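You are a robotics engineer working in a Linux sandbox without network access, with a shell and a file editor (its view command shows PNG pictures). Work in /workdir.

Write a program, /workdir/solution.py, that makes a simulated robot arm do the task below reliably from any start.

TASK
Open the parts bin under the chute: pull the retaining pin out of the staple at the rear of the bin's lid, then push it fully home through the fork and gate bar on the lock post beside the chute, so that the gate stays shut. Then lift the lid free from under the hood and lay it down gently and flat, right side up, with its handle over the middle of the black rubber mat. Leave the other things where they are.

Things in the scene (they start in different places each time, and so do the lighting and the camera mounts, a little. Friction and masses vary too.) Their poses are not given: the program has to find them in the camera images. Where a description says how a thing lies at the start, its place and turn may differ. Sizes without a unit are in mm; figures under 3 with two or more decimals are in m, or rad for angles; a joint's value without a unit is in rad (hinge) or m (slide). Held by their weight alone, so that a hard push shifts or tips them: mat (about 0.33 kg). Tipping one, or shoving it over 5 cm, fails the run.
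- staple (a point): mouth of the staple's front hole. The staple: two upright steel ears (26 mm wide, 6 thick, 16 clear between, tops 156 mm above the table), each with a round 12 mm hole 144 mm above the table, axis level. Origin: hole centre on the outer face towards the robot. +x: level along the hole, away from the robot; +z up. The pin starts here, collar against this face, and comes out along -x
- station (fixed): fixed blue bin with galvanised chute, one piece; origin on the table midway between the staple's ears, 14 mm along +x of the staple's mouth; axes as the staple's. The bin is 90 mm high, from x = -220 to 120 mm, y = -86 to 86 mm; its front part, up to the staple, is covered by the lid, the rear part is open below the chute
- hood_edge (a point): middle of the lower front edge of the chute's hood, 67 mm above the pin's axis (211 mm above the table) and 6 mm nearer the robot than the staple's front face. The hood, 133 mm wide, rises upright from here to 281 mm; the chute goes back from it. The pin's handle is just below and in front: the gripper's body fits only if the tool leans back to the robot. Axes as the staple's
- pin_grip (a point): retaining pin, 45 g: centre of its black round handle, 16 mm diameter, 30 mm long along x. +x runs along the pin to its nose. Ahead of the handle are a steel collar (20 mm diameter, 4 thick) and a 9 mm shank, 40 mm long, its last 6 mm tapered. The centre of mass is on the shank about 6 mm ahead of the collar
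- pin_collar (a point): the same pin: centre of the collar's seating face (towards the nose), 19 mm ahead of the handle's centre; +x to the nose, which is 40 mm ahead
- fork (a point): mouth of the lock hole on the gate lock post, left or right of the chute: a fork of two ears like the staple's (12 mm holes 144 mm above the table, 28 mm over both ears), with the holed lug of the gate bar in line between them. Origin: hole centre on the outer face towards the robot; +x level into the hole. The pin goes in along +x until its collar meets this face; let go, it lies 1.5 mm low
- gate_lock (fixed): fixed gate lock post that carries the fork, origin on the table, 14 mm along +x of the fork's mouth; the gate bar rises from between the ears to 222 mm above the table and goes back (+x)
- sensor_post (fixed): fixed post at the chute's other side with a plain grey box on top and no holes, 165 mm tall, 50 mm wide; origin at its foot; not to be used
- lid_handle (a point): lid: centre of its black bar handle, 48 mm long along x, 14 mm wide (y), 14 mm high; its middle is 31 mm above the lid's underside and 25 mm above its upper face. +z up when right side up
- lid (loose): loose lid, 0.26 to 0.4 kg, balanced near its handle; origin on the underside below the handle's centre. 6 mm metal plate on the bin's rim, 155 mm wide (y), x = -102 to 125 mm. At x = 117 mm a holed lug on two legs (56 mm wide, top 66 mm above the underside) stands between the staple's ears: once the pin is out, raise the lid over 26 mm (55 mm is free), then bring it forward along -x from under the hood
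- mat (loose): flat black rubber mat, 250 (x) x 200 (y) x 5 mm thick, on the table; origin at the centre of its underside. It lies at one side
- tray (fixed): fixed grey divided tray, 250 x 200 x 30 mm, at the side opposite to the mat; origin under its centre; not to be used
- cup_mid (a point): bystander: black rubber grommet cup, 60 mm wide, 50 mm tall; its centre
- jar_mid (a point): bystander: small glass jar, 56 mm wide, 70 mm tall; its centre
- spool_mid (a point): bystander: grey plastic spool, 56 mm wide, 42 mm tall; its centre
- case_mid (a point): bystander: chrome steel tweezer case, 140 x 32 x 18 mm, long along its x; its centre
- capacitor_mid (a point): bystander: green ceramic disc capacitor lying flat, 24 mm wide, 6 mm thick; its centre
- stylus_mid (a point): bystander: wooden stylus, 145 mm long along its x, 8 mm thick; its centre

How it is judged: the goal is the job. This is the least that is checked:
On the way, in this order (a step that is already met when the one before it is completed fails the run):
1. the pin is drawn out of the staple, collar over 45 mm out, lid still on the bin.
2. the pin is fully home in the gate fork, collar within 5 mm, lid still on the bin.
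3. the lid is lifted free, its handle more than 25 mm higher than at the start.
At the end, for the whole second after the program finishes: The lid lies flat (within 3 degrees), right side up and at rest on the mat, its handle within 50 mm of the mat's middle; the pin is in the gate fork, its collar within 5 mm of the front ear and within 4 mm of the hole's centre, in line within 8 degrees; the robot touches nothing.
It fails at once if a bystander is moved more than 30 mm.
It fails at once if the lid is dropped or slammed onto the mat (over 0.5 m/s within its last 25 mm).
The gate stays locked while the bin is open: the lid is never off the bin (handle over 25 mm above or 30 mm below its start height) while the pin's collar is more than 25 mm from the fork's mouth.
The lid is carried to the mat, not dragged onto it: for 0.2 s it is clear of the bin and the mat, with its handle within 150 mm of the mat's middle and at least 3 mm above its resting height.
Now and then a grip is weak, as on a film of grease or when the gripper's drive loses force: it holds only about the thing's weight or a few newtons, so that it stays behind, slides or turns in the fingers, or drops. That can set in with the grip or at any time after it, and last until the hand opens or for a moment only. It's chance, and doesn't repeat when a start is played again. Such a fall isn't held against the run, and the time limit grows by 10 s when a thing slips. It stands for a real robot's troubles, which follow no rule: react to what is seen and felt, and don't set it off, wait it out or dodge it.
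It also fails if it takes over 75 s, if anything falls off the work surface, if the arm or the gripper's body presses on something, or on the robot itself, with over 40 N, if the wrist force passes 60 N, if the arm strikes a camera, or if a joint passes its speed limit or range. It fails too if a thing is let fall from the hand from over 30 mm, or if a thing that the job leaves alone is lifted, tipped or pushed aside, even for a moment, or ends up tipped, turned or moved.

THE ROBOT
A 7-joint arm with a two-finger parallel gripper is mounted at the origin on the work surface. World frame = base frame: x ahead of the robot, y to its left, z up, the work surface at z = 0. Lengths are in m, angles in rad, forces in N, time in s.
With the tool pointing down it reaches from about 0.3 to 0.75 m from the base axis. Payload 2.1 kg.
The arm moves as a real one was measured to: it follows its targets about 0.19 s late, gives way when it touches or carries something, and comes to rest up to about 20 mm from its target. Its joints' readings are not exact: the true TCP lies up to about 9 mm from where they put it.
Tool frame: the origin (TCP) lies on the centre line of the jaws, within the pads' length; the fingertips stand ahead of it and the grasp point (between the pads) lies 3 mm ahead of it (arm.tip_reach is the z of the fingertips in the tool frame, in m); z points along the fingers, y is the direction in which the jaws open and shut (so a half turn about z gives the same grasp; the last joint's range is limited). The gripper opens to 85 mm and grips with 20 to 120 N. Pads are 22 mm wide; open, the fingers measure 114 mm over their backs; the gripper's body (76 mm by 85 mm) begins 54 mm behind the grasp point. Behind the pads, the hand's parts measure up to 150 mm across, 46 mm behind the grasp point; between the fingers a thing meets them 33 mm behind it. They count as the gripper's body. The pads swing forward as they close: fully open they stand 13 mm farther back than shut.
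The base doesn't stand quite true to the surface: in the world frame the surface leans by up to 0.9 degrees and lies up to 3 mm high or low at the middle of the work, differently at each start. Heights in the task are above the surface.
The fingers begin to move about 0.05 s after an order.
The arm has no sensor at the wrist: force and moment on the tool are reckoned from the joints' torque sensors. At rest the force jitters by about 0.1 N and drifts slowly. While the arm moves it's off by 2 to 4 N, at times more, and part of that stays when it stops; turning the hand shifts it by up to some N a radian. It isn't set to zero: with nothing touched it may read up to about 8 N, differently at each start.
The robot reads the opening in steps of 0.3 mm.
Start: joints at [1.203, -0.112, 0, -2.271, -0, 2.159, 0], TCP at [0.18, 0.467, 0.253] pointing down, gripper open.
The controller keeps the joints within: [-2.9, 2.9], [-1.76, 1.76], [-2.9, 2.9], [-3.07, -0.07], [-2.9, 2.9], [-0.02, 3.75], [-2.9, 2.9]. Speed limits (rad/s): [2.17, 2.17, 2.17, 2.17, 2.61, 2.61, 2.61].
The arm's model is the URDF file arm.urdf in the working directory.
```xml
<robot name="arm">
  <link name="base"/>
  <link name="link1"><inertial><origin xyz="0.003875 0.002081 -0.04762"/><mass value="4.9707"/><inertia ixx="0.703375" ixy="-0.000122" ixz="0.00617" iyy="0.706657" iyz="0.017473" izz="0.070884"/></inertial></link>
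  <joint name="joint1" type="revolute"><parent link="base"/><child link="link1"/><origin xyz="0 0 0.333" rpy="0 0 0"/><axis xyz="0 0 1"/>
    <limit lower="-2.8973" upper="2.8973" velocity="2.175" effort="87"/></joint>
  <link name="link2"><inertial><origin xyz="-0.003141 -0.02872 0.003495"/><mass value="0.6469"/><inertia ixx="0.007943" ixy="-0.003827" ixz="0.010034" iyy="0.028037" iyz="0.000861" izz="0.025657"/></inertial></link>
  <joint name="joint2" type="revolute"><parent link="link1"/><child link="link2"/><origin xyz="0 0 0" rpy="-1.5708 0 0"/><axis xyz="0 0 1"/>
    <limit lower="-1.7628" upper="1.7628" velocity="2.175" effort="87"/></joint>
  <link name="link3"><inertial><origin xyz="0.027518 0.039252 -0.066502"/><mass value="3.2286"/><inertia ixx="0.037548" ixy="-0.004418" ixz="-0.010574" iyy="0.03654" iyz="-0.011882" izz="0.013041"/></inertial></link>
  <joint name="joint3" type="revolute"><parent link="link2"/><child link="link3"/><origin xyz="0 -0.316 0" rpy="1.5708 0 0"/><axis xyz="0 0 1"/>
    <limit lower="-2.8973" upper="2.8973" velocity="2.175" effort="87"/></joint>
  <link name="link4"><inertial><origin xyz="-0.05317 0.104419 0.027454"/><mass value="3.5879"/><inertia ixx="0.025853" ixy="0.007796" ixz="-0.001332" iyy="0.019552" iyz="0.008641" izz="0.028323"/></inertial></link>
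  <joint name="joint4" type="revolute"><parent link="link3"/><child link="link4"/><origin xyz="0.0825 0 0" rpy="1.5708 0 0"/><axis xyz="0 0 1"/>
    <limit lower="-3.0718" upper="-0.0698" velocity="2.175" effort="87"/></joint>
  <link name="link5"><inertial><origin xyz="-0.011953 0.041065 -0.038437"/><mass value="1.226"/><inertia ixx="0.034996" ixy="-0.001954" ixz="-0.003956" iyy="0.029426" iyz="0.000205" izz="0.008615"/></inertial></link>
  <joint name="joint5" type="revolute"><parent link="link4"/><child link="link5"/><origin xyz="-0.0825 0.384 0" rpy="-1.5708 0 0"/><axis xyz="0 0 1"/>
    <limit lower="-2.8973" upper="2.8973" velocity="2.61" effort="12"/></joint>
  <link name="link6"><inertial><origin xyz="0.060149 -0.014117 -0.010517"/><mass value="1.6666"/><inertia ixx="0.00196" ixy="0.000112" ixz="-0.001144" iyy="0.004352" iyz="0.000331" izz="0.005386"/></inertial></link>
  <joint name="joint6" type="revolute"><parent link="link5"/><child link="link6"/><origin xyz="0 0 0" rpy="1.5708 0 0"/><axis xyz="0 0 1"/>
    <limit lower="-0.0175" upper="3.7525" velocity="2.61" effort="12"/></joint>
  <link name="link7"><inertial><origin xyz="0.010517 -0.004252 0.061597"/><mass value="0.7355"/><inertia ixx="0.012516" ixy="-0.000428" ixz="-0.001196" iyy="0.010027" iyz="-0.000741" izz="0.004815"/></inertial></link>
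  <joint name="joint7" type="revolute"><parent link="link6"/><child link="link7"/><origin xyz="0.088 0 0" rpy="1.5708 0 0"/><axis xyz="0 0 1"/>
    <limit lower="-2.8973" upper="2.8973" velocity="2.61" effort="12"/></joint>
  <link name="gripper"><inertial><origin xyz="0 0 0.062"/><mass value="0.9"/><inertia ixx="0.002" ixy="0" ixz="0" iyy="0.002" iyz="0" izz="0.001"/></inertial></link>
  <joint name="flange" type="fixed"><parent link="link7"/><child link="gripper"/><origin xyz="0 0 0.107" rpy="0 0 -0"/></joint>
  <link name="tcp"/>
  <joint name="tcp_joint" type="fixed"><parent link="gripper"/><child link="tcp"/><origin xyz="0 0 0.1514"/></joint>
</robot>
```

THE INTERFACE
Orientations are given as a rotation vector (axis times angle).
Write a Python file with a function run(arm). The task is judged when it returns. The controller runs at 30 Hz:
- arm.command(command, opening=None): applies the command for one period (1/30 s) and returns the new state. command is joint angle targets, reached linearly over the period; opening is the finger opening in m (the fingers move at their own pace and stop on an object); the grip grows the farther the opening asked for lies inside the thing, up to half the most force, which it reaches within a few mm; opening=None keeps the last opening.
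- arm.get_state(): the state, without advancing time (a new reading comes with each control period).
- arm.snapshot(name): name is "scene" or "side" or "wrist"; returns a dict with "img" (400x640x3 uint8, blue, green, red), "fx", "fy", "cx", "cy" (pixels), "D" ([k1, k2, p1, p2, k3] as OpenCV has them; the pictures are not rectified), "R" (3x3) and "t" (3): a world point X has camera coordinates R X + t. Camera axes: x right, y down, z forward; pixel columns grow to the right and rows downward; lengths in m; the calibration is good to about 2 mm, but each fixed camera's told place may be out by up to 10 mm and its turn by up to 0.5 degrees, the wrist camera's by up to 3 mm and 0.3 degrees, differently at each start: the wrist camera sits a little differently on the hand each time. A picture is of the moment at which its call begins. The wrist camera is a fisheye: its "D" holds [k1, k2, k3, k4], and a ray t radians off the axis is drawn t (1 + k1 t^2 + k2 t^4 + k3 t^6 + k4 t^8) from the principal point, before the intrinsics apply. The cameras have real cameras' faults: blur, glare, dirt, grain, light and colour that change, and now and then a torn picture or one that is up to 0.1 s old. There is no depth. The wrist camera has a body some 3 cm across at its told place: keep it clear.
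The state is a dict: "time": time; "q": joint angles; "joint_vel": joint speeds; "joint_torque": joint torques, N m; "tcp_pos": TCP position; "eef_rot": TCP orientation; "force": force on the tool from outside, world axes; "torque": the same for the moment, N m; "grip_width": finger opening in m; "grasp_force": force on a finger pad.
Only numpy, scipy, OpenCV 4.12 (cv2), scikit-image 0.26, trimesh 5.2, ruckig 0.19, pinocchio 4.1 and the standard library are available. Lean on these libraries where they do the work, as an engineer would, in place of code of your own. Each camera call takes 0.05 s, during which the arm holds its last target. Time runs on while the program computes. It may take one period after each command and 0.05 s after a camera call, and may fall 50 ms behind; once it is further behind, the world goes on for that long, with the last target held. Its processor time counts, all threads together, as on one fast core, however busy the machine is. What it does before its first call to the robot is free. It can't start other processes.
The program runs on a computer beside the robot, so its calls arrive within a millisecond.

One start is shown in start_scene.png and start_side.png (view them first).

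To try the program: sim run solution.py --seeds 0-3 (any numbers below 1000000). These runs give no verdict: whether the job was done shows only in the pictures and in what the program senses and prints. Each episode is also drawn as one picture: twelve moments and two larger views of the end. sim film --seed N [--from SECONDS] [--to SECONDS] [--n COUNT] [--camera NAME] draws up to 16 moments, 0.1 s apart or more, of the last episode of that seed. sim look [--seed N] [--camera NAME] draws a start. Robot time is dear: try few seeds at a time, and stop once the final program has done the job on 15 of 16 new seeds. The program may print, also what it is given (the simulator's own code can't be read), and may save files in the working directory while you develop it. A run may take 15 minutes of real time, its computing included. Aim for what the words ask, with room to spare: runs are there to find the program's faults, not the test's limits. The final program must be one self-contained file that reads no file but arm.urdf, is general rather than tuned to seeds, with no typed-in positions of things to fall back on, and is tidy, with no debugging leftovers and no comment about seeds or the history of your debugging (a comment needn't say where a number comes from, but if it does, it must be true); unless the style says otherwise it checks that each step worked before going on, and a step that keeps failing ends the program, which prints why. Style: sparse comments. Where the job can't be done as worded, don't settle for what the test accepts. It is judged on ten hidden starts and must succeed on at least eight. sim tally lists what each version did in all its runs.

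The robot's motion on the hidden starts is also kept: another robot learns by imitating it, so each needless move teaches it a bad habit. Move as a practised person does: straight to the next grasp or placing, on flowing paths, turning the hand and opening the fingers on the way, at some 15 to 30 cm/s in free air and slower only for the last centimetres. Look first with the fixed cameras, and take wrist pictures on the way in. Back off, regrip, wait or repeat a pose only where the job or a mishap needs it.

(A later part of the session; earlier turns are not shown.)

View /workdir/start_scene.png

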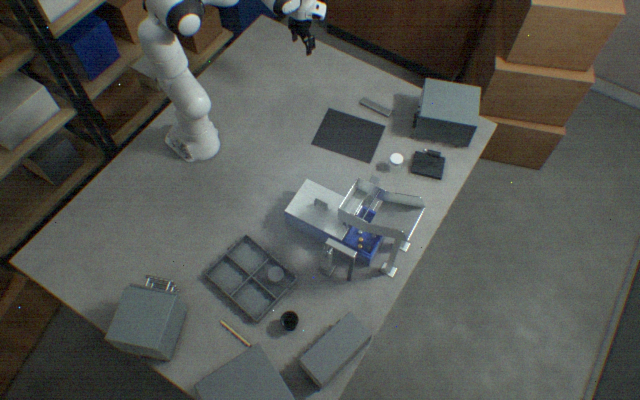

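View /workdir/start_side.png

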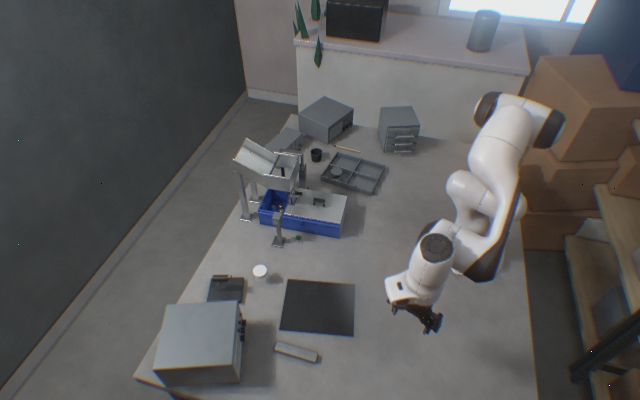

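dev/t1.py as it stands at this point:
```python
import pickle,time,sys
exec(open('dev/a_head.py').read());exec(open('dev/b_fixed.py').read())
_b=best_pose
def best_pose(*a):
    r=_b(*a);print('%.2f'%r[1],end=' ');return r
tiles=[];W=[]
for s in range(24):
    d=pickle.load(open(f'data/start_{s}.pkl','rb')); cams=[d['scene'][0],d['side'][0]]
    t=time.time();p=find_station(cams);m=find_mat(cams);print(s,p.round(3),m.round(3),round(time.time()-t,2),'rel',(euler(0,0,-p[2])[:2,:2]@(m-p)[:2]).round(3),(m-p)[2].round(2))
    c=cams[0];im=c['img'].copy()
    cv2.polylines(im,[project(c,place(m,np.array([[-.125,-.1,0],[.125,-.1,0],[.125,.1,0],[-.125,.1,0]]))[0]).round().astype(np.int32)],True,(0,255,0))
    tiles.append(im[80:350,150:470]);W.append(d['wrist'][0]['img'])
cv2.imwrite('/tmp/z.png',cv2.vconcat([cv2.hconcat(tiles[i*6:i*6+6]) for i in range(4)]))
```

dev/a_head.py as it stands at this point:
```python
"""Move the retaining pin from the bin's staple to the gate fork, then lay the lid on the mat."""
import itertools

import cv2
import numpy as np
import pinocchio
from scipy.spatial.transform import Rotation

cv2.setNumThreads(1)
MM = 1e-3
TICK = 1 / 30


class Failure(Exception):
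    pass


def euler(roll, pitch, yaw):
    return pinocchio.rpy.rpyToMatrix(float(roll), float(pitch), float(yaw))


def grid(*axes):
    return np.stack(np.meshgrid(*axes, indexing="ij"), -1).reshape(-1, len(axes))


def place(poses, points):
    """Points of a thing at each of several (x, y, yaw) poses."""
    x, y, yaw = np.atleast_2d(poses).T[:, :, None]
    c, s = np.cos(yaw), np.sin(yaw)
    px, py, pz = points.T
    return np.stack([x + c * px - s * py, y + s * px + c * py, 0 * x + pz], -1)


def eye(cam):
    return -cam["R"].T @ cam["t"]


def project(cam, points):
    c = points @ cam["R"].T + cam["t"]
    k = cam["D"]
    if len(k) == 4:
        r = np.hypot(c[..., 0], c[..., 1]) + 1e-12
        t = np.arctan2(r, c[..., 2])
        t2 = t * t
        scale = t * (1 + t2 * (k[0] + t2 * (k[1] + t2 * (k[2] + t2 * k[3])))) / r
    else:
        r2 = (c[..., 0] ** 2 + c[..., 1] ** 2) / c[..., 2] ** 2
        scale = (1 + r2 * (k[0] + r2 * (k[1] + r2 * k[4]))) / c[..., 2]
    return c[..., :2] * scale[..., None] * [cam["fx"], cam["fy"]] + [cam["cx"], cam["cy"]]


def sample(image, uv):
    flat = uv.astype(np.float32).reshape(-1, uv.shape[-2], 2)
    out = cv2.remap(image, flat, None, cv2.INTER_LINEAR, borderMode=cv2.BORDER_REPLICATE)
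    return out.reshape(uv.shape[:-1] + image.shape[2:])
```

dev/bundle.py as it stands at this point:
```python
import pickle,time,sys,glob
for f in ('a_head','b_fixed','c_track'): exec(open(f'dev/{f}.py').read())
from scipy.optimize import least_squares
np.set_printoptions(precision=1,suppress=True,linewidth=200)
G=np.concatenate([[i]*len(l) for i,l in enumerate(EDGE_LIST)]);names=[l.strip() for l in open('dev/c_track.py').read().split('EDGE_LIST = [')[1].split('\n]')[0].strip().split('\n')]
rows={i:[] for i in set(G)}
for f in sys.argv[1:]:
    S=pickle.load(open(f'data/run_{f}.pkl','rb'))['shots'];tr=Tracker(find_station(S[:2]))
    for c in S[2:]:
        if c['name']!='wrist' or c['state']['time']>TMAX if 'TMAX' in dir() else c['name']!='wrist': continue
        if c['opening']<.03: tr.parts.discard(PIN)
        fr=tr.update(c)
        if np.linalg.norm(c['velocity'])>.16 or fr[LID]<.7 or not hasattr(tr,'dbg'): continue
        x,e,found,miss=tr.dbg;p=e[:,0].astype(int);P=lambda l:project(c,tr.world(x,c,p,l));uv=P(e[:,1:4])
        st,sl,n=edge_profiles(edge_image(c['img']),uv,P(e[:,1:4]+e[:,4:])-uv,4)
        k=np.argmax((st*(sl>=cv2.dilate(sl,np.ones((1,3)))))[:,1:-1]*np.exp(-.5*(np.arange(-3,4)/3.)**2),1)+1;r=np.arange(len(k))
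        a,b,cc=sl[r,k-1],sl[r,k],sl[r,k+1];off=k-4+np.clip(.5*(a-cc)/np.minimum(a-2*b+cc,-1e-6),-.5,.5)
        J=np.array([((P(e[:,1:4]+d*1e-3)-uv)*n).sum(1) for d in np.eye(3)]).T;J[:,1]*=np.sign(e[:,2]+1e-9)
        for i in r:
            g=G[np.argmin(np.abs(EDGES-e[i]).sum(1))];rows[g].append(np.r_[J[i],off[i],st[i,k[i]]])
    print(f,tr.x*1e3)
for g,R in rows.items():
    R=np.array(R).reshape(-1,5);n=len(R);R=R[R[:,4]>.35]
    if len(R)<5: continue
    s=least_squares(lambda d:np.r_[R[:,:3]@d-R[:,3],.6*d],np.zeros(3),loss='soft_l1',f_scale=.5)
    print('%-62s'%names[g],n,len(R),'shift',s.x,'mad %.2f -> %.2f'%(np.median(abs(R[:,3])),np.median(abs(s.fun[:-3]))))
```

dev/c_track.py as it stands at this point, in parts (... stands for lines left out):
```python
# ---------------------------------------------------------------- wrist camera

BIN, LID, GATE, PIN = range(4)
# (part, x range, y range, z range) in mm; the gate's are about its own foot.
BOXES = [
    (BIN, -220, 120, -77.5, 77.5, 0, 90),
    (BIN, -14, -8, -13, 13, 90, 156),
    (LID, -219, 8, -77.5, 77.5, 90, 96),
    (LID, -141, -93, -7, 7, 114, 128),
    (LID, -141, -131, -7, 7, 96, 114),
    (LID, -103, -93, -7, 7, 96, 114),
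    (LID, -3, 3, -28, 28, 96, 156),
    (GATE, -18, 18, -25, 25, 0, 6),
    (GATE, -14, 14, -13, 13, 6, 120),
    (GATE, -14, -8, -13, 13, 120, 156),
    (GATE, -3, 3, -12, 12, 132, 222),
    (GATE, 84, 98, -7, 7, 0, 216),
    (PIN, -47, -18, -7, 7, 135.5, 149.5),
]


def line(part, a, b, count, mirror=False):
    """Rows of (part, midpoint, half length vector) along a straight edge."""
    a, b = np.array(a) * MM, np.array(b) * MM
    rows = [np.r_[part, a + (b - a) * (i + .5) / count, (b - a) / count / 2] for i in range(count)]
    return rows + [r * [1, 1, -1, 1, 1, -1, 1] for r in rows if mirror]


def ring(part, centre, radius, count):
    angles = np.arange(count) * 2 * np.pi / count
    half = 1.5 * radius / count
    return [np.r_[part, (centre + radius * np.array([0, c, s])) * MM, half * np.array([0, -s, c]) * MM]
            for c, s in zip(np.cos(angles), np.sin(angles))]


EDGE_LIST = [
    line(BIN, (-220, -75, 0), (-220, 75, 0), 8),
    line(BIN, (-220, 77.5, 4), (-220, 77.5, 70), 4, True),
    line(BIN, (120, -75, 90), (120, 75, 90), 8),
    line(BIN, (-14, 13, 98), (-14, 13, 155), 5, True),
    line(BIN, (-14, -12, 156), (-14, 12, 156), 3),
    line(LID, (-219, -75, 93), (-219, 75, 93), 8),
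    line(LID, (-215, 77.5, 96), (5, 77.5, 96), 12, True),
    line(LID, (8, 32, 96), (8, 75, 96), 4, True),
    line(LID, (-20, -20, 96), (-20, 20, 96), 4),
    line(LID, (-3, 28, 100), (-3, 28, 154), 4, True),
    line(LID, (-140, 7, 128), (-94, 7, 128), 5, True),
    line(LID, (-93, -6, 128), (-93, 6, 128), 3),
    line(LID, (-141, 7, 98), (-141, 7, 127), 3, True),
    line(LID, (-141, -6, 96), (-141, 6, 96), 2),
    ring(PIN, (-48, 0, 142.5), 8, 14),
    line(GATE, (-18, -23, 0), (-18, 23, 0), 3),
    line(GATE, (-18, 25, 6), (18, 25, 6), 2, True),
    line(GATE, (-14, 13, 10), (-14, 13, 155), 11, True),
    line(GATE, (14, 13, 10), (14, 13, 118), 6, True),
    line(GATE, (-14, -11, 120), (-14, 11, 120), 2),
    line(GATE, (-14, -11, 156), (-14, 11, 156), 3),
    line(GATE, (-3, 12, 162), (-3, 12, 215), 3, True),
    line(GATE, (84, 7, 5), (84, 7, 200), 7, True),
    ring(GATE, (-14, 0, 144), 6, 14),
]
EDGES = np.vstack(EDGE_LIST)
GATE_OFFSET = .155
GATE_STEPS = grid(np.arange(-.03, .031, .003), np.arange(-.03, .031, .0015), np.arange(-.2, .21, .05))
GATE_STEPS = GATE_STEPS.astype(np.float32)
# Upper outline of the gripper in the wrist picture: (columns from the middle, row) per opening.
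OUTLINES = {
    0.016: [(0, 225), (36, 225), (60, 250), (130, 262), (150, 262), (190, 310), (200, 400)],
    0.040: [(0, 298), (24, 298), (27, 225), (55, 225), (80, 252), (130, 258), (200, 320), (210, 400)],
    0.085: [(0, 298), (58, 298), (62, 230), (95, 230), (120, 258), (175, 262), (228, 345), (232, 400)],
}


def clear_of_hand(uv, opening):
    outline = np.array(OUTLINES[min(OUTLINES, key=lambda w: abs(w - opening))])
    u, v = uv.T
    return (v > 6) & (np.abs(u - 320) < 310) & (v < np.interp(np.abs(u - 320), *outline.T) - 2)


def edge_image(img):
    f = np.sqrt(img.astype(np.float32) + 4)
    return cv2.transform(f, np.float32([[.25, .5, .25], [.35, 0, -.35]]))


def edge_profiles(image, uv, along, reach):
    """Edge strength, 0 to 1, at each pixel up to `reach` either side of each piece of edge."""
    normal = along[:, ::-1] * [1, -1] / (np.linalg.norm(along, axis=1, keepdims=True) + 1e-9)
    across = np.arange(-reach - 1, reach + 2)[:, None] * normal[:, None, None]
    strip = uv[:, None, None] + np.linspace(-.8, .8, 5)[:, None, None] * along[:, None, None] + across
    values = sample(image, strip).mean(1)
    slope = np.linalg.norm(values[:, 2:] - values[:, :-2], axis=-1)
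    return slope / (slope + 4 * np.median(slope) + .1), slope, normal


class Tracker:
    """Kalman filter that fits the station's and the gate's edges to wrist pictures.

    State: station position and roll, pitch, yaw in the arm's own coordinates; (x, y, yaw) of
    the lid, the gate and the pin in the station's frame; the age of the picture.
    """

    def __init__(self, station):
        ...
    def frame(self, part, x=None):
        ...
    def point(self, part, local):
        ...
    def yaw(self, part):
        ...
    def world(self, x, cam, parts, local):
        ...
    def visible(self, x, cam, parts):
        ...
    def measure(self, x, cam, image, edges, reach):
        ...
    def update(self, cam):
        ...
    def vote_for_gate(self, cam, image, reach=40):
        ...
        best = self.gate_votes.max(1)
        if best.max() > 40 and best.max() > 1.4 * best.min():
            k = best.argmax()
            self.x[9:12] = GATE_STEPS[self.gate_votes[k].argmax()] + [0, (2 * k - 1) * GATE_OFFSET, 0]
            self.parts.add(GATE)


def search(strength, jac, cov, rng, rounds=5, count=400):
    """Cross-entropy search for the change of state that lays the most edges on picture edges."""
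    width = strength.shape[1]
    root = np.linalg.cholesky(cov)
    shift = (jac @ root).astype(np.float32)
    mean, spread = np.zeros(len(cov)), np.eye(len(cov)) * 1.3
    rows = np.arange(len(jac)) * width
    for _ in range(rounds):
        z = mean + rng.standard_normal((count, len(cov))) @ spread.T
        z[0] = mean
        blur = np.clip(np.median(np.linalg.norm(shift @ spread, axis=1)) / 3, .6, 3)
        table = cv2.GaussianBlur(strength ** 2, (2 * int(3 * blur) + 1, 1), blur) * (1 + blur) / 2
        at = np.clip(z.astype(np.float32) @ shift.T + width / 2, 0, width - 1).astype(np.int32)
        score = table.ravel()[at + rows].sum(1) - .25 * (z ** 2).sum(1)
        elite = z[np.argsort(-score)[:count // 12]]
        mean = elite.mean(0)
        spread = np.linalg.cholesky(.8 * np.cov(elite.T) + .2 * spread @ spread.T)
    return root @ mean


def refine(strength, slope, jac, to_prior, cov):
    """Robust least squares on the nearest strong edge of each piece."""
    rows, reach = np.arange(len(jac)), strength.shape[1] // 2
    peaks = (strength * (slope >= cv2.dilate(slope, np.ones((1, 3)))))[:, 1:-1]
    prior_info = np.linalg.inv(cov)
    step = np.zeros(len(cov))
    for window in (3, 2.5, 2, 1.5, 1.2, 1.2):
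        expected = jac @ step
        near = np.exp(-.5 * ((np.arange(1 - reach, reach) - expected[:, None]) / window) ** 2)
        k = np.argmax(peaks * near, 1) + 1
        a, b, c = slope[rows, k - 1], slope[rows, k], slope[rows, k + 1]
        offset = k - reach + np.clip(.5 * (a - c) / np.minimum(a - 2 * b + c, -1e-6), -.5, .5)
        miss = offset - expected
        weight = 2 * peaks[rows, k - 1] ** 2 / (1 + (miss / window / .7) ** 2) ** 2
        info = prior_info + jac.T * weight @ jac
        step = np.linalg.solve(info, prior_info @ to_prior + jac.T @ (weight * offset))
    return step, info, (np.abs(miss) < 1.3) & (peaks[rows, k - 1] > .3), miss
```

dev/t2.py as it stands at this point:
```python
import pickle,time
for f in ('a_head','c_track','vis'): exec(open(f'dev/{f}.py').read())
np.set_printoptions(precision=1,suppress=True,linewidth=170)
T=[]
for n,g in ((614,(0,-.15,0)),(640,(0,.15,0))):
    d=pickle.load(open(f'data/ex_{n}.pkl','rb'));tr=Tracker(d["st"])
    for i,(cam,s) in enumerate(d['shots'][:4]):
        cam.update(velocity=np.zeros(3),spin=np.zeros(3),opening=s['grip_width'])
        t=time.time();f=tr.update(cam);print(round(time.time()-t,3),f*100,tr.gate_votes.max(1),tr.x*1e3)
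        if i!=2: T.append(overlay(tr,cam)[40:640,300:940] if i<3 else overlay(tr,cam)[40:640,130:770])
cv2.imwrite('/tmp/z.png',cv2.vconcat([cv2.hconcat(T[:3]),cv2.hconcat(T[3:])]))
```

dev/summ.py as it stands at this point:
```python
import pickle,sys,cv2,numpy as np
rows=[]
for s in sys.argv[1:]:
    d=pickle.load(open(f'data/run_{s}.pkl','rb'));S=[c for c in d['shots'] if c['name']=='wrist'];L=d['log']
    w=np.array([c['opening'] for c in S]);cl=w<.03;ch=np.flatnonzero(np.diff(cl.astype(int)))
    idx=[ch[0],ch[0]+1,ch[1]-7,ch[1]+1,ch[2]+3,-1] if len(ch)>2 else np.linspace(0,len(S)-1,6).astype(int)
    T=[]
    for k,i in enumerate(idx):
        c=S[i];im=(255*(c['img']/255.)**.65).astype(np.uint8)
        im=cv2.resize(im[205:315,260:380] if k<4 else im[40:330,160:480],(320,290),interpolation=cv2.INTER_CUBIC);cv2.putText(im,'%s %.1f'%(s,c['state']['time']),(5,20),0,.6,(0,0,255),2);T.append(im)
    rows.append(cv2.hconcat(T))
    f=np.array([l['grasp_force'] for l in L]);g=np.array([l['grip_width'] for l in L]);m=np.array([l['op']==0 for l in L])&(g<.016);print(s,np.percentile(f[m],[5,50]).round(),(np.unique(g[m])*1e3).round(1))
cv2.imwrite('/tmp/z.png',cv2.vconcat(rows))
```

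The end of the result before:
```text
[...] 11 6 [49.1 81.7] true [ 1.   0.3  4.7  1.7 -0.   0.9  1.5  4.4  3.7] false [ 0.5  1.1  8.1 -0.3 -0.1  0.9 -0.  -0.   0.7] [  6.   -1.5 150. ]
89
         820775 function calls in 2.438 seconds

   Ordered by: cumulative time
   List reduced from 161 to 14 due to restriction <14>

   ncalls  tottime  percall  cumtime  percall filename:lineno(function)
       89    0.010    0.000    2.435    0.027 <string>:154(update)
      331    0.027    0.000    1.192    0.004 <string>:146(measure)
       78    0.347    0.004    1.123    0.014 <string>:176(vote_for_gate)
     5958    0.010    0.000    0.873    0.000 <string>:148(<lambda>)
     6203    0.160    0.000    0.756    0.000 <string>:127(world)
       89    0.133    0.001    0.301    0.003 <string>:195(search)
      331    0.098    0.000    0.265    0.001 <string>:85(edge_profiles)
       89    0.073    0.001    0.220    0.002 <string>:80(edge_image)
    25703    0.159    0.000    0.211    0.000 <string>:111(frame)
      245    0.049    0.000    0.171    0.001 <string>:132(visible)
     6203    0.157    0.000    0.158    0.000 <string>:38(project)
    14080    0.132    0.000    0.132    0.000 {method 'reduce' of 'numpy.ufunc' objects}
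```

```bash
cd /workdir; python - <<'E'
s=open('dev/a_head.py').read()
s=s.replace("import itertools\n\n","").replace('''class Failure(Exception):
    pass
''','''class Failure(Exception):
    """The job cannot go on."""


class Mishap(Exception):
    """A step went wrong and can be tried again."""
''').replace('''def grid(''','''def heading(rot):
    return np.arctan2(rot[1, 0], rot[0, 0])


def wrap(angle):
    return (angle + np.pi) % (2 * np.pi) - np.pi


def grid(''').replace('''def sample(''','''def sight_lines(cam, uv):
    matrix = np.array([[cam["fx"], 0, cam["cx"]], [0, cam["fy"], cam["cy"]], [0, 0, 1]])
    flat = cv2.fisheye.undistortPoints(uv.reshape(-1, 1, 2), matrix, np.array(cam["D"]))[:, 0]
    return np.c_[flat, np.ones(len(flat))] @ cam["R"]


def sample(''').replace("import cv2\n","\nimport cv2\n").replace('"""\n\n\nimport','"""\nimport').replace('mat."""\n\nimport','mat."""\nimport')
open('dev/a_head.py','w').write(s)

s=open('dev/c_track.py').read()
search=s[s.index('def search('):]
new='''# ---------------------------------------------------------------- wrist camera

BIN, LID, GATE, PIN = range(4)


def line(a, b, count, mirror=False):
    """Rows of (midpoint, half length vector) for pieces of a straight edge given in mm."""
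    a, b = np.array(a) * MM, np.array(b) * MM
    rows = np.array([np.r_[a + (b - a) * (i + .5) / count, (b - a) / count / 2] for i in range(count)])
    return np.vstack([rows, rows * [1, -1, 1, 1, -1, 1]]) if mirror else rows


def arc(x, z, radius, count, start=0., stop=2 * np.pi):
    """The same for an arc about an axis along x, from +y towards +z."""
    step = (stop - start) / count
    angles = start + step * (np.arange(count) + .5)
    c, s = radius * np.cos(angles), radius * np.sin(angles)
    return np.c_[x + 0 * c, c, z + s, 0 * c, -s * step / 4, c * step / 4] * MM


# Shapes in the station's frame; the gate's are about its own foot.
BOXES = {
    BIN: [(-220, 120, -77.5, 77.5, 0, 90), (-14, -8, -13, 13, 90, 156)],
    LID: [(-219, 8, -77.5, 77.5, 90, 96), (-141, -93, -7, 7, 114, 128), (-141, -131, -7, 7, 96, 114),
          (-103, -93, -7, 7, 96, 114), (-3, 3, -28, 28, 96, 156)],
    GATE: [(-18, 18, -25, 25, 0, 4), (-14, 14, -13, 13, 4, 120), (-14, -8, -13, 13, 120, 156),
           (-3, 3, -11, 11, 132, 222), (87, 100, -9, 9, 0, 216)],
    PIN: [(-47, -18, -7, 7, 135.5, 149.5)],
}
GATE_COLUMN = np.vstack([line((-18, -23, 3), (-18, 23, 3), 3), line((-16, 25, 4), (16, 25, 4), 2, True),
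                         line((-14, 13, 10), (-14, 13, 120), 8, True), line((14, 13, 10), (14, 13, 118), 6, True)])
GATE_MARKS = np.vstack([line((-14, 13, 122), (-14, 13, 155), 3, True), line((-14, -11, 120), (-14, 11, 120), 2),
                        line((-14, -11, 156), (-14, 11, 156), 3), line((-3, 11, 162), (-3, 11, 215), 3, True),
                        line((87, 9, 5), (87, 9, 200), 7, True), arc(-14, 144, 6, 14)])
EDGES = {
    BIN: np.vstack([line((-220, -75, 0), (-220, 75, 0), 8), line((-220, 77.5, 4), (-220, 77.5, 70), 4, True),
                    line((120, -75, 90), (120, 75, 90), 8), line((-14, 13, 98), (-14, 13, 155), 5, True),
                    line((-14, -12, 156), (-14, 12, 156), 3)]),
    LID: np.vstack([line((-219, -75, 93), (-219, 75, 93), 8), line((-215, 77.5, 96), (5, 77.5, 96), 12, True),
                    line((8, 32, 96), (8, 75, 96), 4, True), line((-20, -20, 96), (-20, 20, 96), 4),
                    line((-3, 28, 100), (-3, 28, 154), 4, True), line((-140, 7, 127), (-94, 7, 127), 5, True),
                    line((-93.5, -6, 127.5), (-93.5, 6, 127.5), 3), line((-141, 7, 98), (-141, 7, 127), 3, True),
                    line((-141, -6, 96), (-141, 6, 96), 2)]),
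    GATE: np.vstack([GATE_COLUMN, GATE_MARKS]),
    PIN: arc(-48, 142.5, 8, 14),
}
PIN_HOME = np.array([-.033, 0, .1425])
LID_HOME = np.array([-.117, 0, .121])
GATE_OFFSET = .155
GATE_STEPS = grid(np.arange(-.024, .025, .003), np.arange(-.021, .022, .0015), np.arange(-.12, .13, .04))

# Loose things about their handles' centres. The pin's z is turned to the camera.
PIN_HANDLE = np.vstack([arc(-15, 0, 8, 14), arc(15, 0, 8.5, 8, .45, np.pi - .45)])
PIN_SHAPE = np.vstack([PIN_HANDLE, line((-14, 8, 0), (14, 8, 0), 4, True), line((22, 4.5, 0), (53, 4.5, 0), 6, True)])
LID_SHAPE = np.vstack([line((-102, -75, -25), (-102, 75, -25), 10), line((-98, 77.5, -25), (122, 77.5, -25), 12, True),
                       line((125, 32, -25), (125, 75, -25), 3, True), line((-23, 7, 6), (23, 7, 6), 6, True),
                       line((23.5, -6, 6), (23.5, 6, 6), 2), line((-24, 7, -23), (-24, 7, 6), 2, True)])
MAT_SHAPE = np.vstack([line((-120, 100, 0), (120, 100, 0), 10, True),
                       line((-125, -95, 0), (-125, 95, 0), 8), line((125, -95, 0), (125, 95, 0), 8)])

# Upper outline of the gripper in the wrist picture, as (columns from the middle, row).
HAND_SHUT = np.array([(0, 223), (36, 223), (60, 248), (150, 260), (190, 308), (200, 400)])
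HAND_OPEN = np.array([(0, 296), (22, 296), (25, 223), (55, 223), (80, 250), (130, 256), (200, 318), (210, 400)])


def in_view(cam, uv):
    column, row = np.abs(uv[..., 0] - 320), uv[..., 1]
    hand = HAND_OPEN if cam["opening"] > .025 else HAND_SHUT
    return (row > 6) & (column < 310) & (row < np.interp(column, *hand.T))


def edge_image(img):
    roots = cv2.LUT(img, np.sqrt(np.arange(256, dtype=np.float32) + 4))
    return cv2.transform(roots, np.float32([[.25, .5, .25], [.35, 0, -.35]]))


def flow(cam, points):
    """How the points seem to move, per second of the picture's age."""
    return cam["velocity"] + np.cross(cam["spin"], points - eye(cam))


def edge_profiles(cam, points, halves, reach):
    """Edge strength (0 to 1) and slope across each piece of edge, and pixels across per metre moved."""
    uv = project(cam, points)
    along = project(cam, points + halves) - uv
    normal = along[:, ::-1] * [1, -1] / (np.linalg.norm(along, axis=1, keepdims=True) + 1e-9)
    across = np.arange(-reach - 1, reach + 2)[:, None] * normal[:, None, None]
    strip = uv[:, None, None] + np.linspace(-.8, .8, 5)[:, None, None] * along[:, None, None] + across
    values = sample(cam["edges"], strip).mean(1)
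    slope = np.linalg.norm(values[:, 2:] - values[:, :-2], axis=-1)
    gain = ((project(cam, points + 1e-5 * np.eye(3)[:, None]) - uv) * normal).sum(-1).T / 1e-5
    return slope / (slope + 4 * np.median(slope) + .1), slope, gain


'''+search.replace("def search(strength, jac, cov, rng, rounds=5, count=400):","def search(strength, jac, cov, rounds=5, count=360):").replace("    width = strength.shape[1]\n","    rng, width = np.random.default_rng(0), strength.shape[1]\n").replace(" > .3), miss"," > .3)")+'''def fit_edges(measure, cov, reach):
    """Change of state, its information matrix, and which pieces of edge were found."""
    strength, _, jac = measure(np.zeros(len(cov)), reach)
    rough = search(strength, jac, cov)
    step, info, found = refine(*measure(rough, 5), -rough, cov)
    return rough + step, info, found


class Tracker:
    """Kalman filter that fits the edges of the station and the gate to wrist pictures.

    State: the station's position and roll, pitch, yaw in the arm's own coordinates; (x, y, yaw)
    of the lid and of the gate in the station's frame; the age of the picture.
    """

    SPREAD = np.array([.012, .012, .006, .012, .012, .04, .0005, .0005, .004, .002, .002, .02, .025])

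    def __init__(self, station):
        self.x = np.r_[station[:2], 0, 0, 0, station[2], np.zeros(7)]
        self.cov = np.diag(self.SPREAD ** 2)
        self.parts = {BIN, LID, PIN}
        self.votes = np.zeros((2, len(GATE_STEPS)))
        self.last_eye = None
        self.seen = dict.fromkeys(EDGES, 0.)

    def frame(self, part=BIN, x=None):
        x = self.x if x is None else x
        rot = euler(*x[3:6])
        if part in (BIN, PIN):
            return rot, x[:3]
        dx, dy, yaw = x[3 + 3 * part:6 + 3 * part]
        return rot @ euler(0, 0, yaw), x[:3] + rot @ [dx, dy, 0]

    def point(self, part, local):
        rot, origin = self.frame(part)
        return origin + rot @ local

    def local(self, part, point):
        rot, origin = self.frame(part)
        return (point - origin) @ rot

    def yaw(self, part=BIN):
        return heading(self.frame(part)[0])

    def visible(self, x, cam, part):
        rot, origin = self.frame(part, x)
        points = EDGES[part][:, :3] @ rot.T + origin
        seen = in_view(cam, project(cam, points))
        for other in self.parts | {part}:
            rot, origin = self.frame(other, x)
            box = np.array(BOXES[other])[:, None] * MM
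            start = (eye(cam) - origin) @ rot
            ray = (points - origin) @ rot - start + 1e-9
            a, b = (box[..., ::2] + .0006 - start) / ray, (box[..., 1::2] - .0006 - start) / ray
            enter, leave = np.minimum(a, b).max(-1), np.maximum(a, b).min(-1)
            seen &= ~((enter < leave) & (enter < .995) & (leave > 0)).any(0)
        return seen

    def measure(self, x, cam, edges, parts, reach):
        rots, origins = (np.array(a)[parts] for a in zip(*[self.frame(p, x) for p in EDGES]))
        arms, halves = np.einsum("nij,nkj->kni", rots, edges.reshape(-1, 2, 3))
        points = origins + arms
        drift = flow(cam, points)
        strength, slope, gain = edge_profiles(cam, points + x[-1] * drift, halves, reach)
        rot = euler(*x[3:6])
        axes = np.c_[rot[:, 0], euler(0, 0, x[5])[:, 1], [0, 0, 1]]
        own = np.c_[gain @ rot[:, :2], np.cross(arms, gain) @ rot[:, 2]]
        jac = np.c_[gain, np.cross(points - x[:3], gain) @ axes, own * (parts == LID)[:, None],
                    own * (parts == GATE)[:, None], (gain * drift).sum(1)]
        return strength, slope, jac

    def widen(self):
        self.cov[:6, :6] += np.diag(self.SPREAD[:6] ** 2)

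    def update(self, cam):
        moved = 0 if self.last_eye is None else np.linalg.norm(eye(cam) - self.last_eye)
        noise = np.r_[[.0003 + .015 * moved] * 3, [.001 + .02 * moved] * 3, 0, 0, 0, 1e-4, 2e-4, .001, .025]
        prior, cov = np.r_[self.x[:-1], .012], np.pad(self.cov[:-1, :-1], (0, 1)) + np.diag(noise ** 2)
        shown = {p: EDGES[p][self.visible(prior, cam, p)] for p in self.parts}
        edges, parts = np.vstack(list(shown.values())), np.repeat(list(shown), [len(e) for e in shown.values()])
        self.seen = dict.fromkeys(EDGES, 0.)
        if len(edges) < 20:
            return
        step, info, found = fit_edges(lambda d, reach: self.measure(prior + d, cam, edges, parts, reach), cov, 24)
        if found.mean() > .6:
            self.x, self.cov, self.last_eye = prior + step, np.linalg.inv(info), eye(cam)
            self.seen = {p: found[parts == p].sum() / max(8, (parts == p).sum()) for p in EDGES}
            if GATE not in self.parts:
                self.vote_for_gate(cam)

    def vote_for_gate(self, cam, reach=32):
        """The sensor post has a column too, so the hole, the bar and the rod count most."""
        weights = np.r_[[.3] * len(GATE_COLUMN), [1] * len(GATE_MARKS)]
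        for votes, side in zip(self.votes, (-1, 1)):
            x = np.r_[self.x[:9], 0, side * GATE_OFFSET, 0, self.x[-1]]
            shown = self.visible(x, cam, GATE)
            if shown.sum() < 15:
                continue
            strength, _, jac = self.measure(x, cam, EDGES[GATE][shown], np.full(shown.sum(), GATE), reach)
            table = cv2.GaussianBlur(strength ** 2, (5, 1), .8)
            table -= table.mean(1, keepdims=True)
            at = np.clip(GATE_STEPS @ jac[:, 9:12].T + reach + .5, 0, 2 * reach).astype(np.int32)
            votes += table.ravel()[at + np.arange(len(jac)) * (2 * reach + 1)] @ weights[shown]
        best = self.votes.max(1)
        if best.max() > 22 and best.max() > 1.5 * best.min():
            k = best.argmax()
            self.x[9:12] = GATE_STEPS[self.votes[k].argmax()] + [0, (2 * k - 1) * GATE_OFFSET, 0]
            self.parts.add(GATE)


def world():
    return np.eye(3), np.zeros(3)


class Thing:
    """A loose thing's pose, relative to the frame that `parent()` gives."""

    def __init__(self, shape, origin, rot=np.eye(3), parent=world):
        self.shape, self.origin, self.rot, self.parent = shape, origin, rot, parent

    def pose(self):
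        rot, origin = self.parent()
        return rot @ self.rot, origin + rot @ self.origin

    def at(self, rot, origin, parent=None):
        parent = parent or self.parent
        parent_rot, parent_origin = parent()
        return Thing(self.shape, (origin - parent_origin) @ parent_rot, parent_rot.T @ rot, parent)

    def fit(self, cam, spread, held=False, reach=16):
        """The thing as seen, within `spread` along and about its own axes; and the share of edges found."""
        rot, origin = self.pose()
        shape, facing = self.shape, np.eye(3)
        if shape is PIN_SHAPE:
            facing = roll_to_camera(cam, rot[None], origin[None])[0]
        if shape is PIN_SHAPE and held:
            shape = PIN_HANDLE
        else:
            shape = shape[in_view(cam, project(cam, shape[:, :3] @ (rot @ facing).T + origin))]
        if len(shape) < 12:
            return self, 0.

        def moved(d):
            return rot @ pinocchio.exp3(d[3:6]), origin + rot @ d[:3]

        def measure(d, reach):
            turned, centre = moved(d)
            arms, halves = shape.reshape(-1, 2, 3).transpose(1, 0, 2) @ (turned @ facing).T
            lag = .012 * (not held) * flow(cam, centre + arms)
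            strength, slope, gain = edge_profiles(cam, centre + arms + lag, halves, reach)
            return strength, slope, np.c_[gain @ rot, np.cross(arms, gain) @ rot]

        step, _, found = fit_edges(measure, np.diag(np.square(spread) + 1e-10), reach)
        return self.at(*moved(step)), found.mean()

    def locate(self, cam, rots, origins, spread, held=False, tries=10):
        """Fit the thing from the most promising of many poses."""
        blurred = cv2.GaussianBlur(cam["edges"][..., 0], (0, 0), 1)
        gx, gy = cv2.Sobel(blurred, -1, 1, 0) / 4, cv2.Sobel(blurred, -1, 0, 1) / 4
        angles = np.arange(8) * np.pi / 8
        maps = np.array([cv2.dilate(np.abs(gx * np.sin(a) - gy * np.cos(a)), np.ones((3, 3))) for a in angles])
        maps = maps / (maps + .5)
        maps = np.maximum(maps - .7 * np.roll(maps, 4, 0), 0)
        maps = np.array([cv2.GaussianBlur(m, (0, 0), 1.2) for m in maps])
        shape = PIN_HANDLE if held and self.shape is PIN_SHAPE else self.shape
        turned = rots @ roll_to_camera(cam, rots, origins) if self.shape is PIN_SHAPE else rots
        uv, ends = (project(cam, p @ turned.transpose(0, 2, 1) + origins[:, None])
                    for p in (shape[:, :3], shape[:, :3] + shape[:, 3:]))
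        slant = np.rint(np.arctan2(*(ends - uv).transpose(2, 0, 1)[::-1]) * 8 / np.pi).astype(int) % 8
        column, row = np.rint(np.clip(uv, 0, [639, 399])).astype(int).transpose(2, 0, 1)
        shown = in_view(cam, uv) | (shape is PIN_HANDLE)
        scores = (maps[slant, row, column] * shown).sum(1) / np.maximum(shown.sum(1), .7 * len(shape))
        fits = [self.at(rots[i], origins[i]).fit(cam, spread, held, 10) for i in np.argsort(-scores)[:tries]]
        return max(fits, key=lambda fit: fit[1])


def roll_to_camera(cam, rots, origins):
    _, y, z = np.einsum("nij,ni->jn", rots, eye(cam) - origins)
    return Rotation.from_rotvec(np.outer(np.arctan2(-y, z), [1, 0, 0])).as_matrix()


def dark_spots(cam, heights, near, radius):
    """Where the middles of handle-sized dark patches would lie at each of the heights."""
    grey = cv2.GaussianBlur(np.log(cam["edges"][..., 0]), (0, 0), 1)
    darkness = cv2.morphologyEx(grey, cv2.MORPH_BLACKHAT, np.ones((31, 31)))
    spots = []
    for level in (.1, .18, .3, .45):
        mask = cv2.morphologyEx((darkness > level).astype(np.uint8), cv2.MORPH_OPEN, np.ones((5, 5)))
        _, _, stats, centres = cv2.connectedComponentsWithStats(mask)
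        for area, centre in zip(stats[1:, cv2.CC_STAT_AREA], centres[1:]):
            if 70 < area < 2500 and in_view(cam, centre) and all(np.hypot(*(centre - s)) > 2 for s in spots):
                spots.append(centre)
    if not spots:
        return np.zeros((0, 3))
    rays, start = sight_lines(cam, np.array(spots)), eye(cam)
    points = np.vstack([start + rays * (height - start[2]) / rays[:, 2:] for height in heights])
    return points[np.linalg.norm((points - near)[:, :2], axis=1) < radius]


def every_pose(origins, rolls, pitches, yaws):
    rots = Rotation.from_euler("xyz", grid(rolls, pitches, yaws)).as_matrix()
    return np.tile(rots, (len(origins), 1, 1)), np.repeat(origins, len(rots), 0)


'''
open('dev/c_track.py','w').write(new)
E
cat > dev/t4.py <<'E'
import pickle,time,sys
for f in ('a_head','b_fixed','c_track'): exec(open(f'dev/{f}.py').read())
np.set_printoptions(precision=1,suppress=True,linewidth=220)
for s in sys.argv[1:]:
    S=pickle.load(open(f'data/run_{s}.pkl','rb'))['shots'];tr=Tracker(find_station(S[:2]));mat=find_mat(S[:2]);ph=0;T=[];H=[];LH=[];n=0
    print('--',s)
    for c in S[2:]:
        t=time.process_time();c['edges']=edge_image(c['img']);shut=c['opening']<.03;hand=lambda:c['hand']
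        new=shut!=(ph%2==1);ph+=new
        if ph==1: tr.parts.discard(PIN)
        if ph<3:
            had=GATE in tr.parts;tr.update(c);n+=1
            if not had and GATE in tr.parts: print('gate at pic',n,tr.votes.max(1),tr.x[9:12]*1e3)
        if ph==1:
            if new:
                print('gate',tr.x[9:12]*1e3)
                pin=Thing(PIN_SHAPE,PIN_HOME,parent=tr.frame);pin=pin.at(*pin.pose(),hand);pin.rot=euler(np.pi,-np.arctan2(pin.rot[2,0],pin.rot[0,0]),0).T
                p0=pin;pin,f=pin.fit(c,[.0007,.002,.0007,0,.01,0],True);print('held',(pin.origin-p0.origin)@p0.rot*1e3,pinocchio.log3(p0.rot.T@pin.rot)*1e3,round(f,2))
            p,f=pin.fit(c,[.003,.0003,.001,0,.08,0],True);H.append(np.r_[(p.origin+p.rot[:,0]*.059-pin.origin-pin.rot[:,0]*.059)@pin.rot*1e3,f*100])
        if ph==2:
            if new: print('gate',tr.x[9:12]*1e3);k=0
            k+=1
            if k<4:
                p,f=Thing(PIN_SHAPE,PIN_HOME,parent=lambda:tr.frame(GATE)).fit(c,[.006,.001,.0007,0,.03,.02]);print('  home',(p.origin-PIN_HOME)*1e3,round(f,2),end='')
            last=c
        if ph==3:
            if new:
                m0=Thing(MAT_SHAPE,np.r_[tr.local(BIN,np.r_[mat[:2],0])[:2],.005],euler(0,0,mat[2]-tr.yaw()),tr.frame);m,f=m0.fit(last,[.015,.015,.002,.004,.004,.05],reach=24);print('\nmat',(m.origin-m0.origin)*1e3,round(f,2))
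                lid=Thing(LID_SHAPE,LID_HOME,parent=lambda:tr.frame(LID));lid=lid.at(*lid.pose(),hand)
                l0=lid;lid,f=lid.fit(c,[.001,.002,.001,.005,.01,.005],True);print('lid',(lid.origin-l0.origin)@l0.rot*1e3,pinocchio.log3(l0.rot.T@lid.rot)*1e3,round(f,2))
            p,f=lid.fit(c,[.002,.0003,.004,.003,.06,.003],True);LH.append(np.r_[((p.origin-lid.origin)@lid.rot*1e3)[[0,2]],pinocchio.log3(lid.rot.T@p.rot)[1]*1e3,f*100])
        if ph==4:
            p,f=lid.at(*lastpose,world).fit(c,[.004,.004,.004,.02,.02,.02]);print('end',(p.pose()[1]-m.pose()[1])*1e3,round(f,2))
        if ph==3: lastpose=lid.pose()
        T.append(time.process_time()-t)
    print(np.array(H).T[[0,2,3]]);print(np.array(LH).T.round());print('ms',np.percentile(T,[50,90,100])*1e3)
E
OMP_NUM_THREADS=1 python dev/t4.py 4 5 6 7 8 9 10 11
```

```text
-- 4
gate at pic 5 [12.8 23.7] [ 12. 158. -40.]
gate [ 11.4 157.9 -33.2]
held [ 0.1 -0.3  0.4] [ 0.  -1.2 -0. ] 0.82
gate [ 10.  155.4 -28.7]
  home [-0.4 -0.9  0. ] 0.69  home [-0.3 -0.7  0.1] 0.69  home [-0.4 -0.9 -0.2] 0.69
mat [13.2 -9.5 -1. ] 1.0
lid [ 0.5  0.  -0.3] [ 0.1 -0.4  1.7] 0.96
end [-9.8 11.3 35.6] 1.0
[[-0.  -0.   0.1  0.   0.   0.1 -0.   0.1 -0.  -0.1 -0.1 -0.1 -0.  -0.2 -0.1 -0.1]
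 [ 1.4  1.1  0.8  1.2  0.9  0.5  1.4  1.7  1.   1.3  1.2  1.2  1.1  1.1  1.2  1.2]
 [81.8 81.8 81.8 81.8 86.4 77.3 81.8 81.8 90.9 90.9 90.9 90.9 90.9 90.9 86.4 81.8]]
[[  0.   0.   0.  -0.  -1.  -1.  -0.   0.   0.   0.   0.   0.   0.   0.   0.]
 [ -0.  -0.  -1.  -1.  -1.  -1.  -0.   0.  -0.  -0.  -0.  -1.  -1.   0.   0.]
 [  6.   5.   7.   6.   8.   8.  -1.   5.   8.  10.   7.   6.   7.   3.   5.]
 [ 96. 100. 100. 100. 100.  96.  96.  96.  96.  96.  92. 100.  96.  96.  96.]]
ms [ 8.8 13.3 19. ]
-- 5
gate at pic 6 [28.6 13.4] [   9. -152.    0.]
gate [   8.7 -151.8   11.3]
held [ 0.1 -0.1  0.5] [-0.  -1.9  0. ] 0.77
gate [   9.6 -151.3   13.2]
  home [ 0.9 -0.5  0.1] 0.62  home [ 0.9 -0.4  0.1] 0.69  home [ 0.6 -0.1 -0.1] 0.71
mat [ 3.1  0.3 -0.8] 1.0
lid [ 0.3  0.2 -0.2] [ 0.3  0.2 -1. ] 1.0
end [-2.7 -0.3 31.5] 1.0
[[-0.2 -0.1 -0.  -0.1 -0.2  0.  -0.1 -0.2 -0.2 -0.2 -0.2 -0.2 -0.1 -0.1 -0.2 -0.1 -0.1 -0. ]
 [ 1.   0.6  0.5  0.9  1.7  1.5  1.7  1.1  1.   0.8  1.   0.9  0.9  0.8  1.   0.8  1.1  1.5]
 [77.3 77.3 68.2 77.3 72.7 81.8 72.7 77.3 77.3 72.7 72.7 72.7 72.7 72.7 68.2 72.7 68.2 77.3]]
[[  0.   0.   0.   0.  -0.   0.   0.  -0.   0.  -0.  -0.  -0.  -0.  -0.  -0.  -0.]
 [ -0.  -0.  -0.  -0.  -0.  -0.  -0.   0.   0.   0.   0.  -0.  -0.   1.   1.   1.]
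 [  3.   4.   6.   4.   2.   3.   2.  -2.   1.  -3.   5.   3.   3.   1.   1.   0.]
 [100. 100. 100. 100. 100. 100.  96.  96.  96.  92.  88. 100.  96.  96.  96.  92.]]
ms [ 8.2 10.4 12. ]
-- 6
gate at pic 6 [24.8  5.6] [   9.  -153.5    0. ]
gate [   9.4 -153.1   13.6]
held [0.1 1.5 0.4] [ 0.  -0.5 -0. ] 0.73
gate [   9.3 -151.9   12.1]
  home [1.2 0.3 0. ] 0.6  home [ 0.8  0.3 -0. ] 0.6  home [ 0.5  0.1 -0.1] 0.55
mat [ 4.8 -3.5 -1.1] 1.0
lid [ 0.6  0.6 -0.2] [ 0.2 -1.6 -0.1] 0.92
end [-3.8  2.8 30.5] 0.98
[[ 0.   0.2  0.2  0.1  0.1  0.1  0.1  0.1  0.1  0.1 -0.   0.   0.2  0.1  0.1  0.2]
 [ 0.4  0.6  0.3  0.2  0.4  0.8  0.3  0.8  0.1  0.2  0.6  0.8  0.8  0.3  0.6  0.2]
 [68.2 77.3 77.3 72.7 72.7 86.4 68.2 72.7 68.2 77.3 77.3 68.2 81.8 68.2 81.8 68.2]]
[[  0.   0.  -0.  -0.  -1.  -1.  -0.  -0.  -0.   0.   0.   0.  -0.  -0.  -0.   0.   0.]
 [ -0.  -0.  -1.  -0.  -1.  -0.  -0.   0.   0.   0.  -0.  -0.  -1.  -1.   0.   1.   0.]
 [  1.   1.   3.  -2.   2.  -3.  -6.  -7. -11.   7.   9.   6.   3.   3.   1.   1.   1.]
 [ 96.  96.  92.  92.  96.  92. 100.  96.  96.  92. 100.  96.  96.  96.  96. 100. 100.]]
ms [11.9 17.5 20.7]
-- 7
gate at pic 5 [16.2 29.4] [ -3.  153.5 -40. ]
gate [ -3.1 154.3 -25.7]
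held [-0.  -0.8 -0.2] [-0.   1.7 -0. ] 0.55
gate [ -2.5 152.6 -18.8]
  home [-0.1 -0.1 -0.1] 0.79  home [-0.   0.  -0.1] 0.81  home [-0.1 -0.3 -0.2] 0.62
mat [ 11.6 -11.   -0.9] 1.0
lid [ 0.2 -1.3 -0.3] [-0.9 -0.4  0.2] 0.92
end [-9.7 10.2 32.3] 0.98
[[ 0.5  0.4  1.3  1.2  1.2  1.4  1.1  1.2  1.2  1.2  0.5  0.9  1.2  1.3  0.9  1.2]
 [-1.8 -2.2  3.1  3.3  3.5  2.8  3.4  3.2  2.9  3.2 -2.  -0.7  3.   2.9  2.2  2.5]
 [63.6 63.6 50.  54.5 50.  54.5 63.6 63.6 86.4 77.3 81.8 77.3 77.3 81.8 68.2 77.3]]
[[  0.   0.  -0.  -0.  -0.  -0.  -0.  -0.   0.   0.   0.   0.  -0.  -0.  -0.  -0.  -0.]
 [ -0.  -0.  -0.  -0.  -0.  -0.  -0.  -0.  -0.   0.   0.   0.  -0.  -0.   0.  -0.  -0.]
 [  3.   3.  -1.  -5.  -4.  -3.  -5.  -1.   0.   1.  -0.  -2.  -2.  -3.   2.   4.   5.]
 [ 92.  92. 100. 100.  92.  96.  92.  92.  92.  96. 100.  96. 100. 100. 100. 100. 100.]]
ms [ 8.  12.5 17. ]
-- 8
gate at pic 3 [28.   3.1] [  -3. -155.   40.]
gate [  -4.6 -153.9   24.1]
held [ 0.3 -0.5  0.6] [ 0.  -0.6 -0. ] 0.77
gate [  -4.4 -152.    23. ]
  home [0.1 0.6 0.1] 0.64  home [-0.2  0.6  0.1] 0.62  home [-0.5  0.7 -0.1] 0.57
mat [-7.4 10.7 -0.6] 1.0
lid [ 0.2 -1.2 -0.3] [-0.1 -1.6 -0.6] 1.0
end [  9.6 -12.2  31.9] 1.0
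[[ 0.1  0.1  0.2  0.2  0.1  0.2  0.1  0.1  0.1  0.1  0.1  0.1  0.1 -0.   0.   0. ]
 [ 0.4  0.2 -0.  -0.2  0.4  0.3  0.5  0.9  0.9  0.9  1.1  1.   1.1  0.9  1.   1.2]
 [81.8 77.3 72.7 77.3 77.3 77.3 63.6 72.7 68.2 68.2 77.3 68.2 72.7 72.7 72.7 72.7]]
[[  0.   0.   0.  -0.  -0.  -0.   0.   0.   0.   0.   0.  -0.  -0.  -0.  -0.  -0.  -0.]
 [ -0.  -0.  -0.  -0.  -0.  -0.  -0.  -0.   0.   0.  -0.  -1.  -0.   0.   0.   0.   0.]
 [  1.   1.   2.   1.   1.   1.   2.   2.   6.   6.   9.   9.   5.   1.   2.   3.  12.]
 [100. 100. 100. 100. 100. 100. 100. 100. 100. 100. 100. 100. 100.  96.  96.  96. 100.]]
ms [ 8.  11.1 12. ]
-- 9
gate at pic 6 [28.7  8.8] [   6.  -150.5    0. ]
gate [   6.3 -150.9   11.4]
held [0.3 0.1 0.7] [ 0.  -0.7  0. ] 0.68
gate [   6.7 -150.2   11.1]
  home [ 1.9  0.2 -0. ] 0.67  home [ 1.9  0.1 -0. ] 0.62  home [ 1.3  0.3 -0.1] 0.57
mat [  4.4 -22.8   0.2] 1.0
lid [ 0.5  0.6 -0.2] [ 1.7 -1.2 -0.6] 0.96
end [-5.  23.3 33.4] 0.98
[[-0.  -0.1  0.1 -0.  -0.1 -0.1  0.  -0.1 -0.  -0.1 -0.  -0.  -0.  -0.1 -0.1 -0.1]
 [ 0.2 -0.  -0.4 -0.2  0.1 -0.  -0.1  0.1 -0.   0.2  0.1  0.2  0.1 -0.1 -0.  -0. ]
 [68.2 68.2 68.2 72.7 68.2 63.6 59.1 63.6 68.2 68.2 68.2 68.2 68.2 68.2 68.2 72.7]]
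[[ 0.  0.  0.  0.  0.  0.  0.  0. -0. -0. -0.  0. -0. -0. -0. -0.]
 [-0. -0. -0. -0. -0. -0. -0.  0.  0.  0.  0. -0. -0.  0. -0.  0.]
 [ 4.  4.  5.  3.  2.  3.  1. -0.  0.  1.  1.  8.  3.  5.  5.  5.]
 [96. 96. 96. 96. 96. 96. 92. 92. 92. 92. 92. 96. 96. 92. 96. 96.]]
ms [ 8.1 11.1 13.4]
-- 10
gate at pic 5 [ 7.9 29.1] [  6. 152.   0.]
gate [  5.8 153.8 -14.7]
held [ 0.3 -0.6  0.6] [-0.  -0.4  0. ] 0.86
gate [  5.1 153.1 -11.2]
  home [ 2.6 -0.1  0.2] 0.69  home [ 2.5 -0.   0.2] 0.79  home [ 1.8 -0.  -0. ] 0.67
mat [  8.  -20.8   0.3] 1.0
lid [ 0.5 -2.1 -0.4] [-0.4 -1.3  0.4] 1.0
end [-5.3 18.4 30.7] 1.0
[[ 0.2  0.3  0.1  0.3  0.3  0.2  0.3  0.2  0.4  0.4  0.4  0.4  0.2  0.3  0.2  0. ]
 [ 1.1  0.8  0.7  0.3  0.8  1.   0.8  0.7  1.2  1.2  1.3  1.3  1.3  1.6  1.6  1.9]
 [86.4 81.8 77.3 86.4 86.4 77.3 68.2 72.7 77.3 77.3 81.8 77.3 72.7 72.7 72.7 72.7]]
[[  0.   0.   0.   0.   0.   0.   0.   0.   0.   0.   1.   0.  -0.  -0.  -0.  -0.]
 [ -0.  -0.  -1.  -1.  -1.  -1.  -0.  -0.   0.   0.  -0.  -0.   0.   1.   0.   0.]
 [  6.   6.  10.   9.   8.   9.   6.   4.   5.   4.  14.   9.   3.  -0.   4.   4.]
 [100. 100. 100. 100.  88.  85. 100. 100.  96. 100. 100. 100. 100. 100. 100. 100.]]
ms [ 7.7 10.6 11.8]
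-- 11
gate at pic 5 [15.5 30.1] [ -0. 158. -40.]
gate [ -1.6 156.7 -24.6]
held [0.1 0.3 0.4] [ 0. -2. -0.] 0.82
gate [ -1.6 155.2 -20.7]
  home [-0.3 -0.5 -0.1] 0.74  home [-0.1 -0.5 -0.1] 0.79  home [-0.2 -0.5 -0.1] 0.62
mat [12.6  5.  -0.3] 1.0
lid [ 0.4  0.7 -0.4] [-0.8 -0.2 -0. ] 0.96
end [-12.1  -2.2  33.1] 0.98
[[ 0.1  0.2 -0.   0.2  0.2  0.2  0.2  0.1  0.2  0.1  0.2  0.2  0.3  0.2  0.2  0.2]
 [ 1.8  1.7  1.8  1.4  1.4  1.5  2.1  2.3  1.9  1.9  2.2  1.8  1.6  1.9  1.7  2. ]
 [90.9 90.9 86.4 72.7 68.2 77.3 81.8 77.3 81.8 68.2 77.3 72.7 72.7 77.3 68.2 72.7]]
[[  0.   0.  -0.  -0.  -0.  -0.   1.   0.   1.   0.   0.   0.   0.  -0.  -0.]
 [ -0.  -0.  -0.  -0.  -0.  -0.  -0.   0.  -0.   0.  -1.  -1.   0.   0.   0.]
 [  5.   5.   4.   2.   5.   7.  20.  15.  19.  12.  10.  11.   7.   6.   6.]
 [100. 100. 100. 100. 100. 100. 100. 100.  96.  96.  96.  96.  92.  92.  92.]]
ms [ 8.5 11.3 13.5]
```

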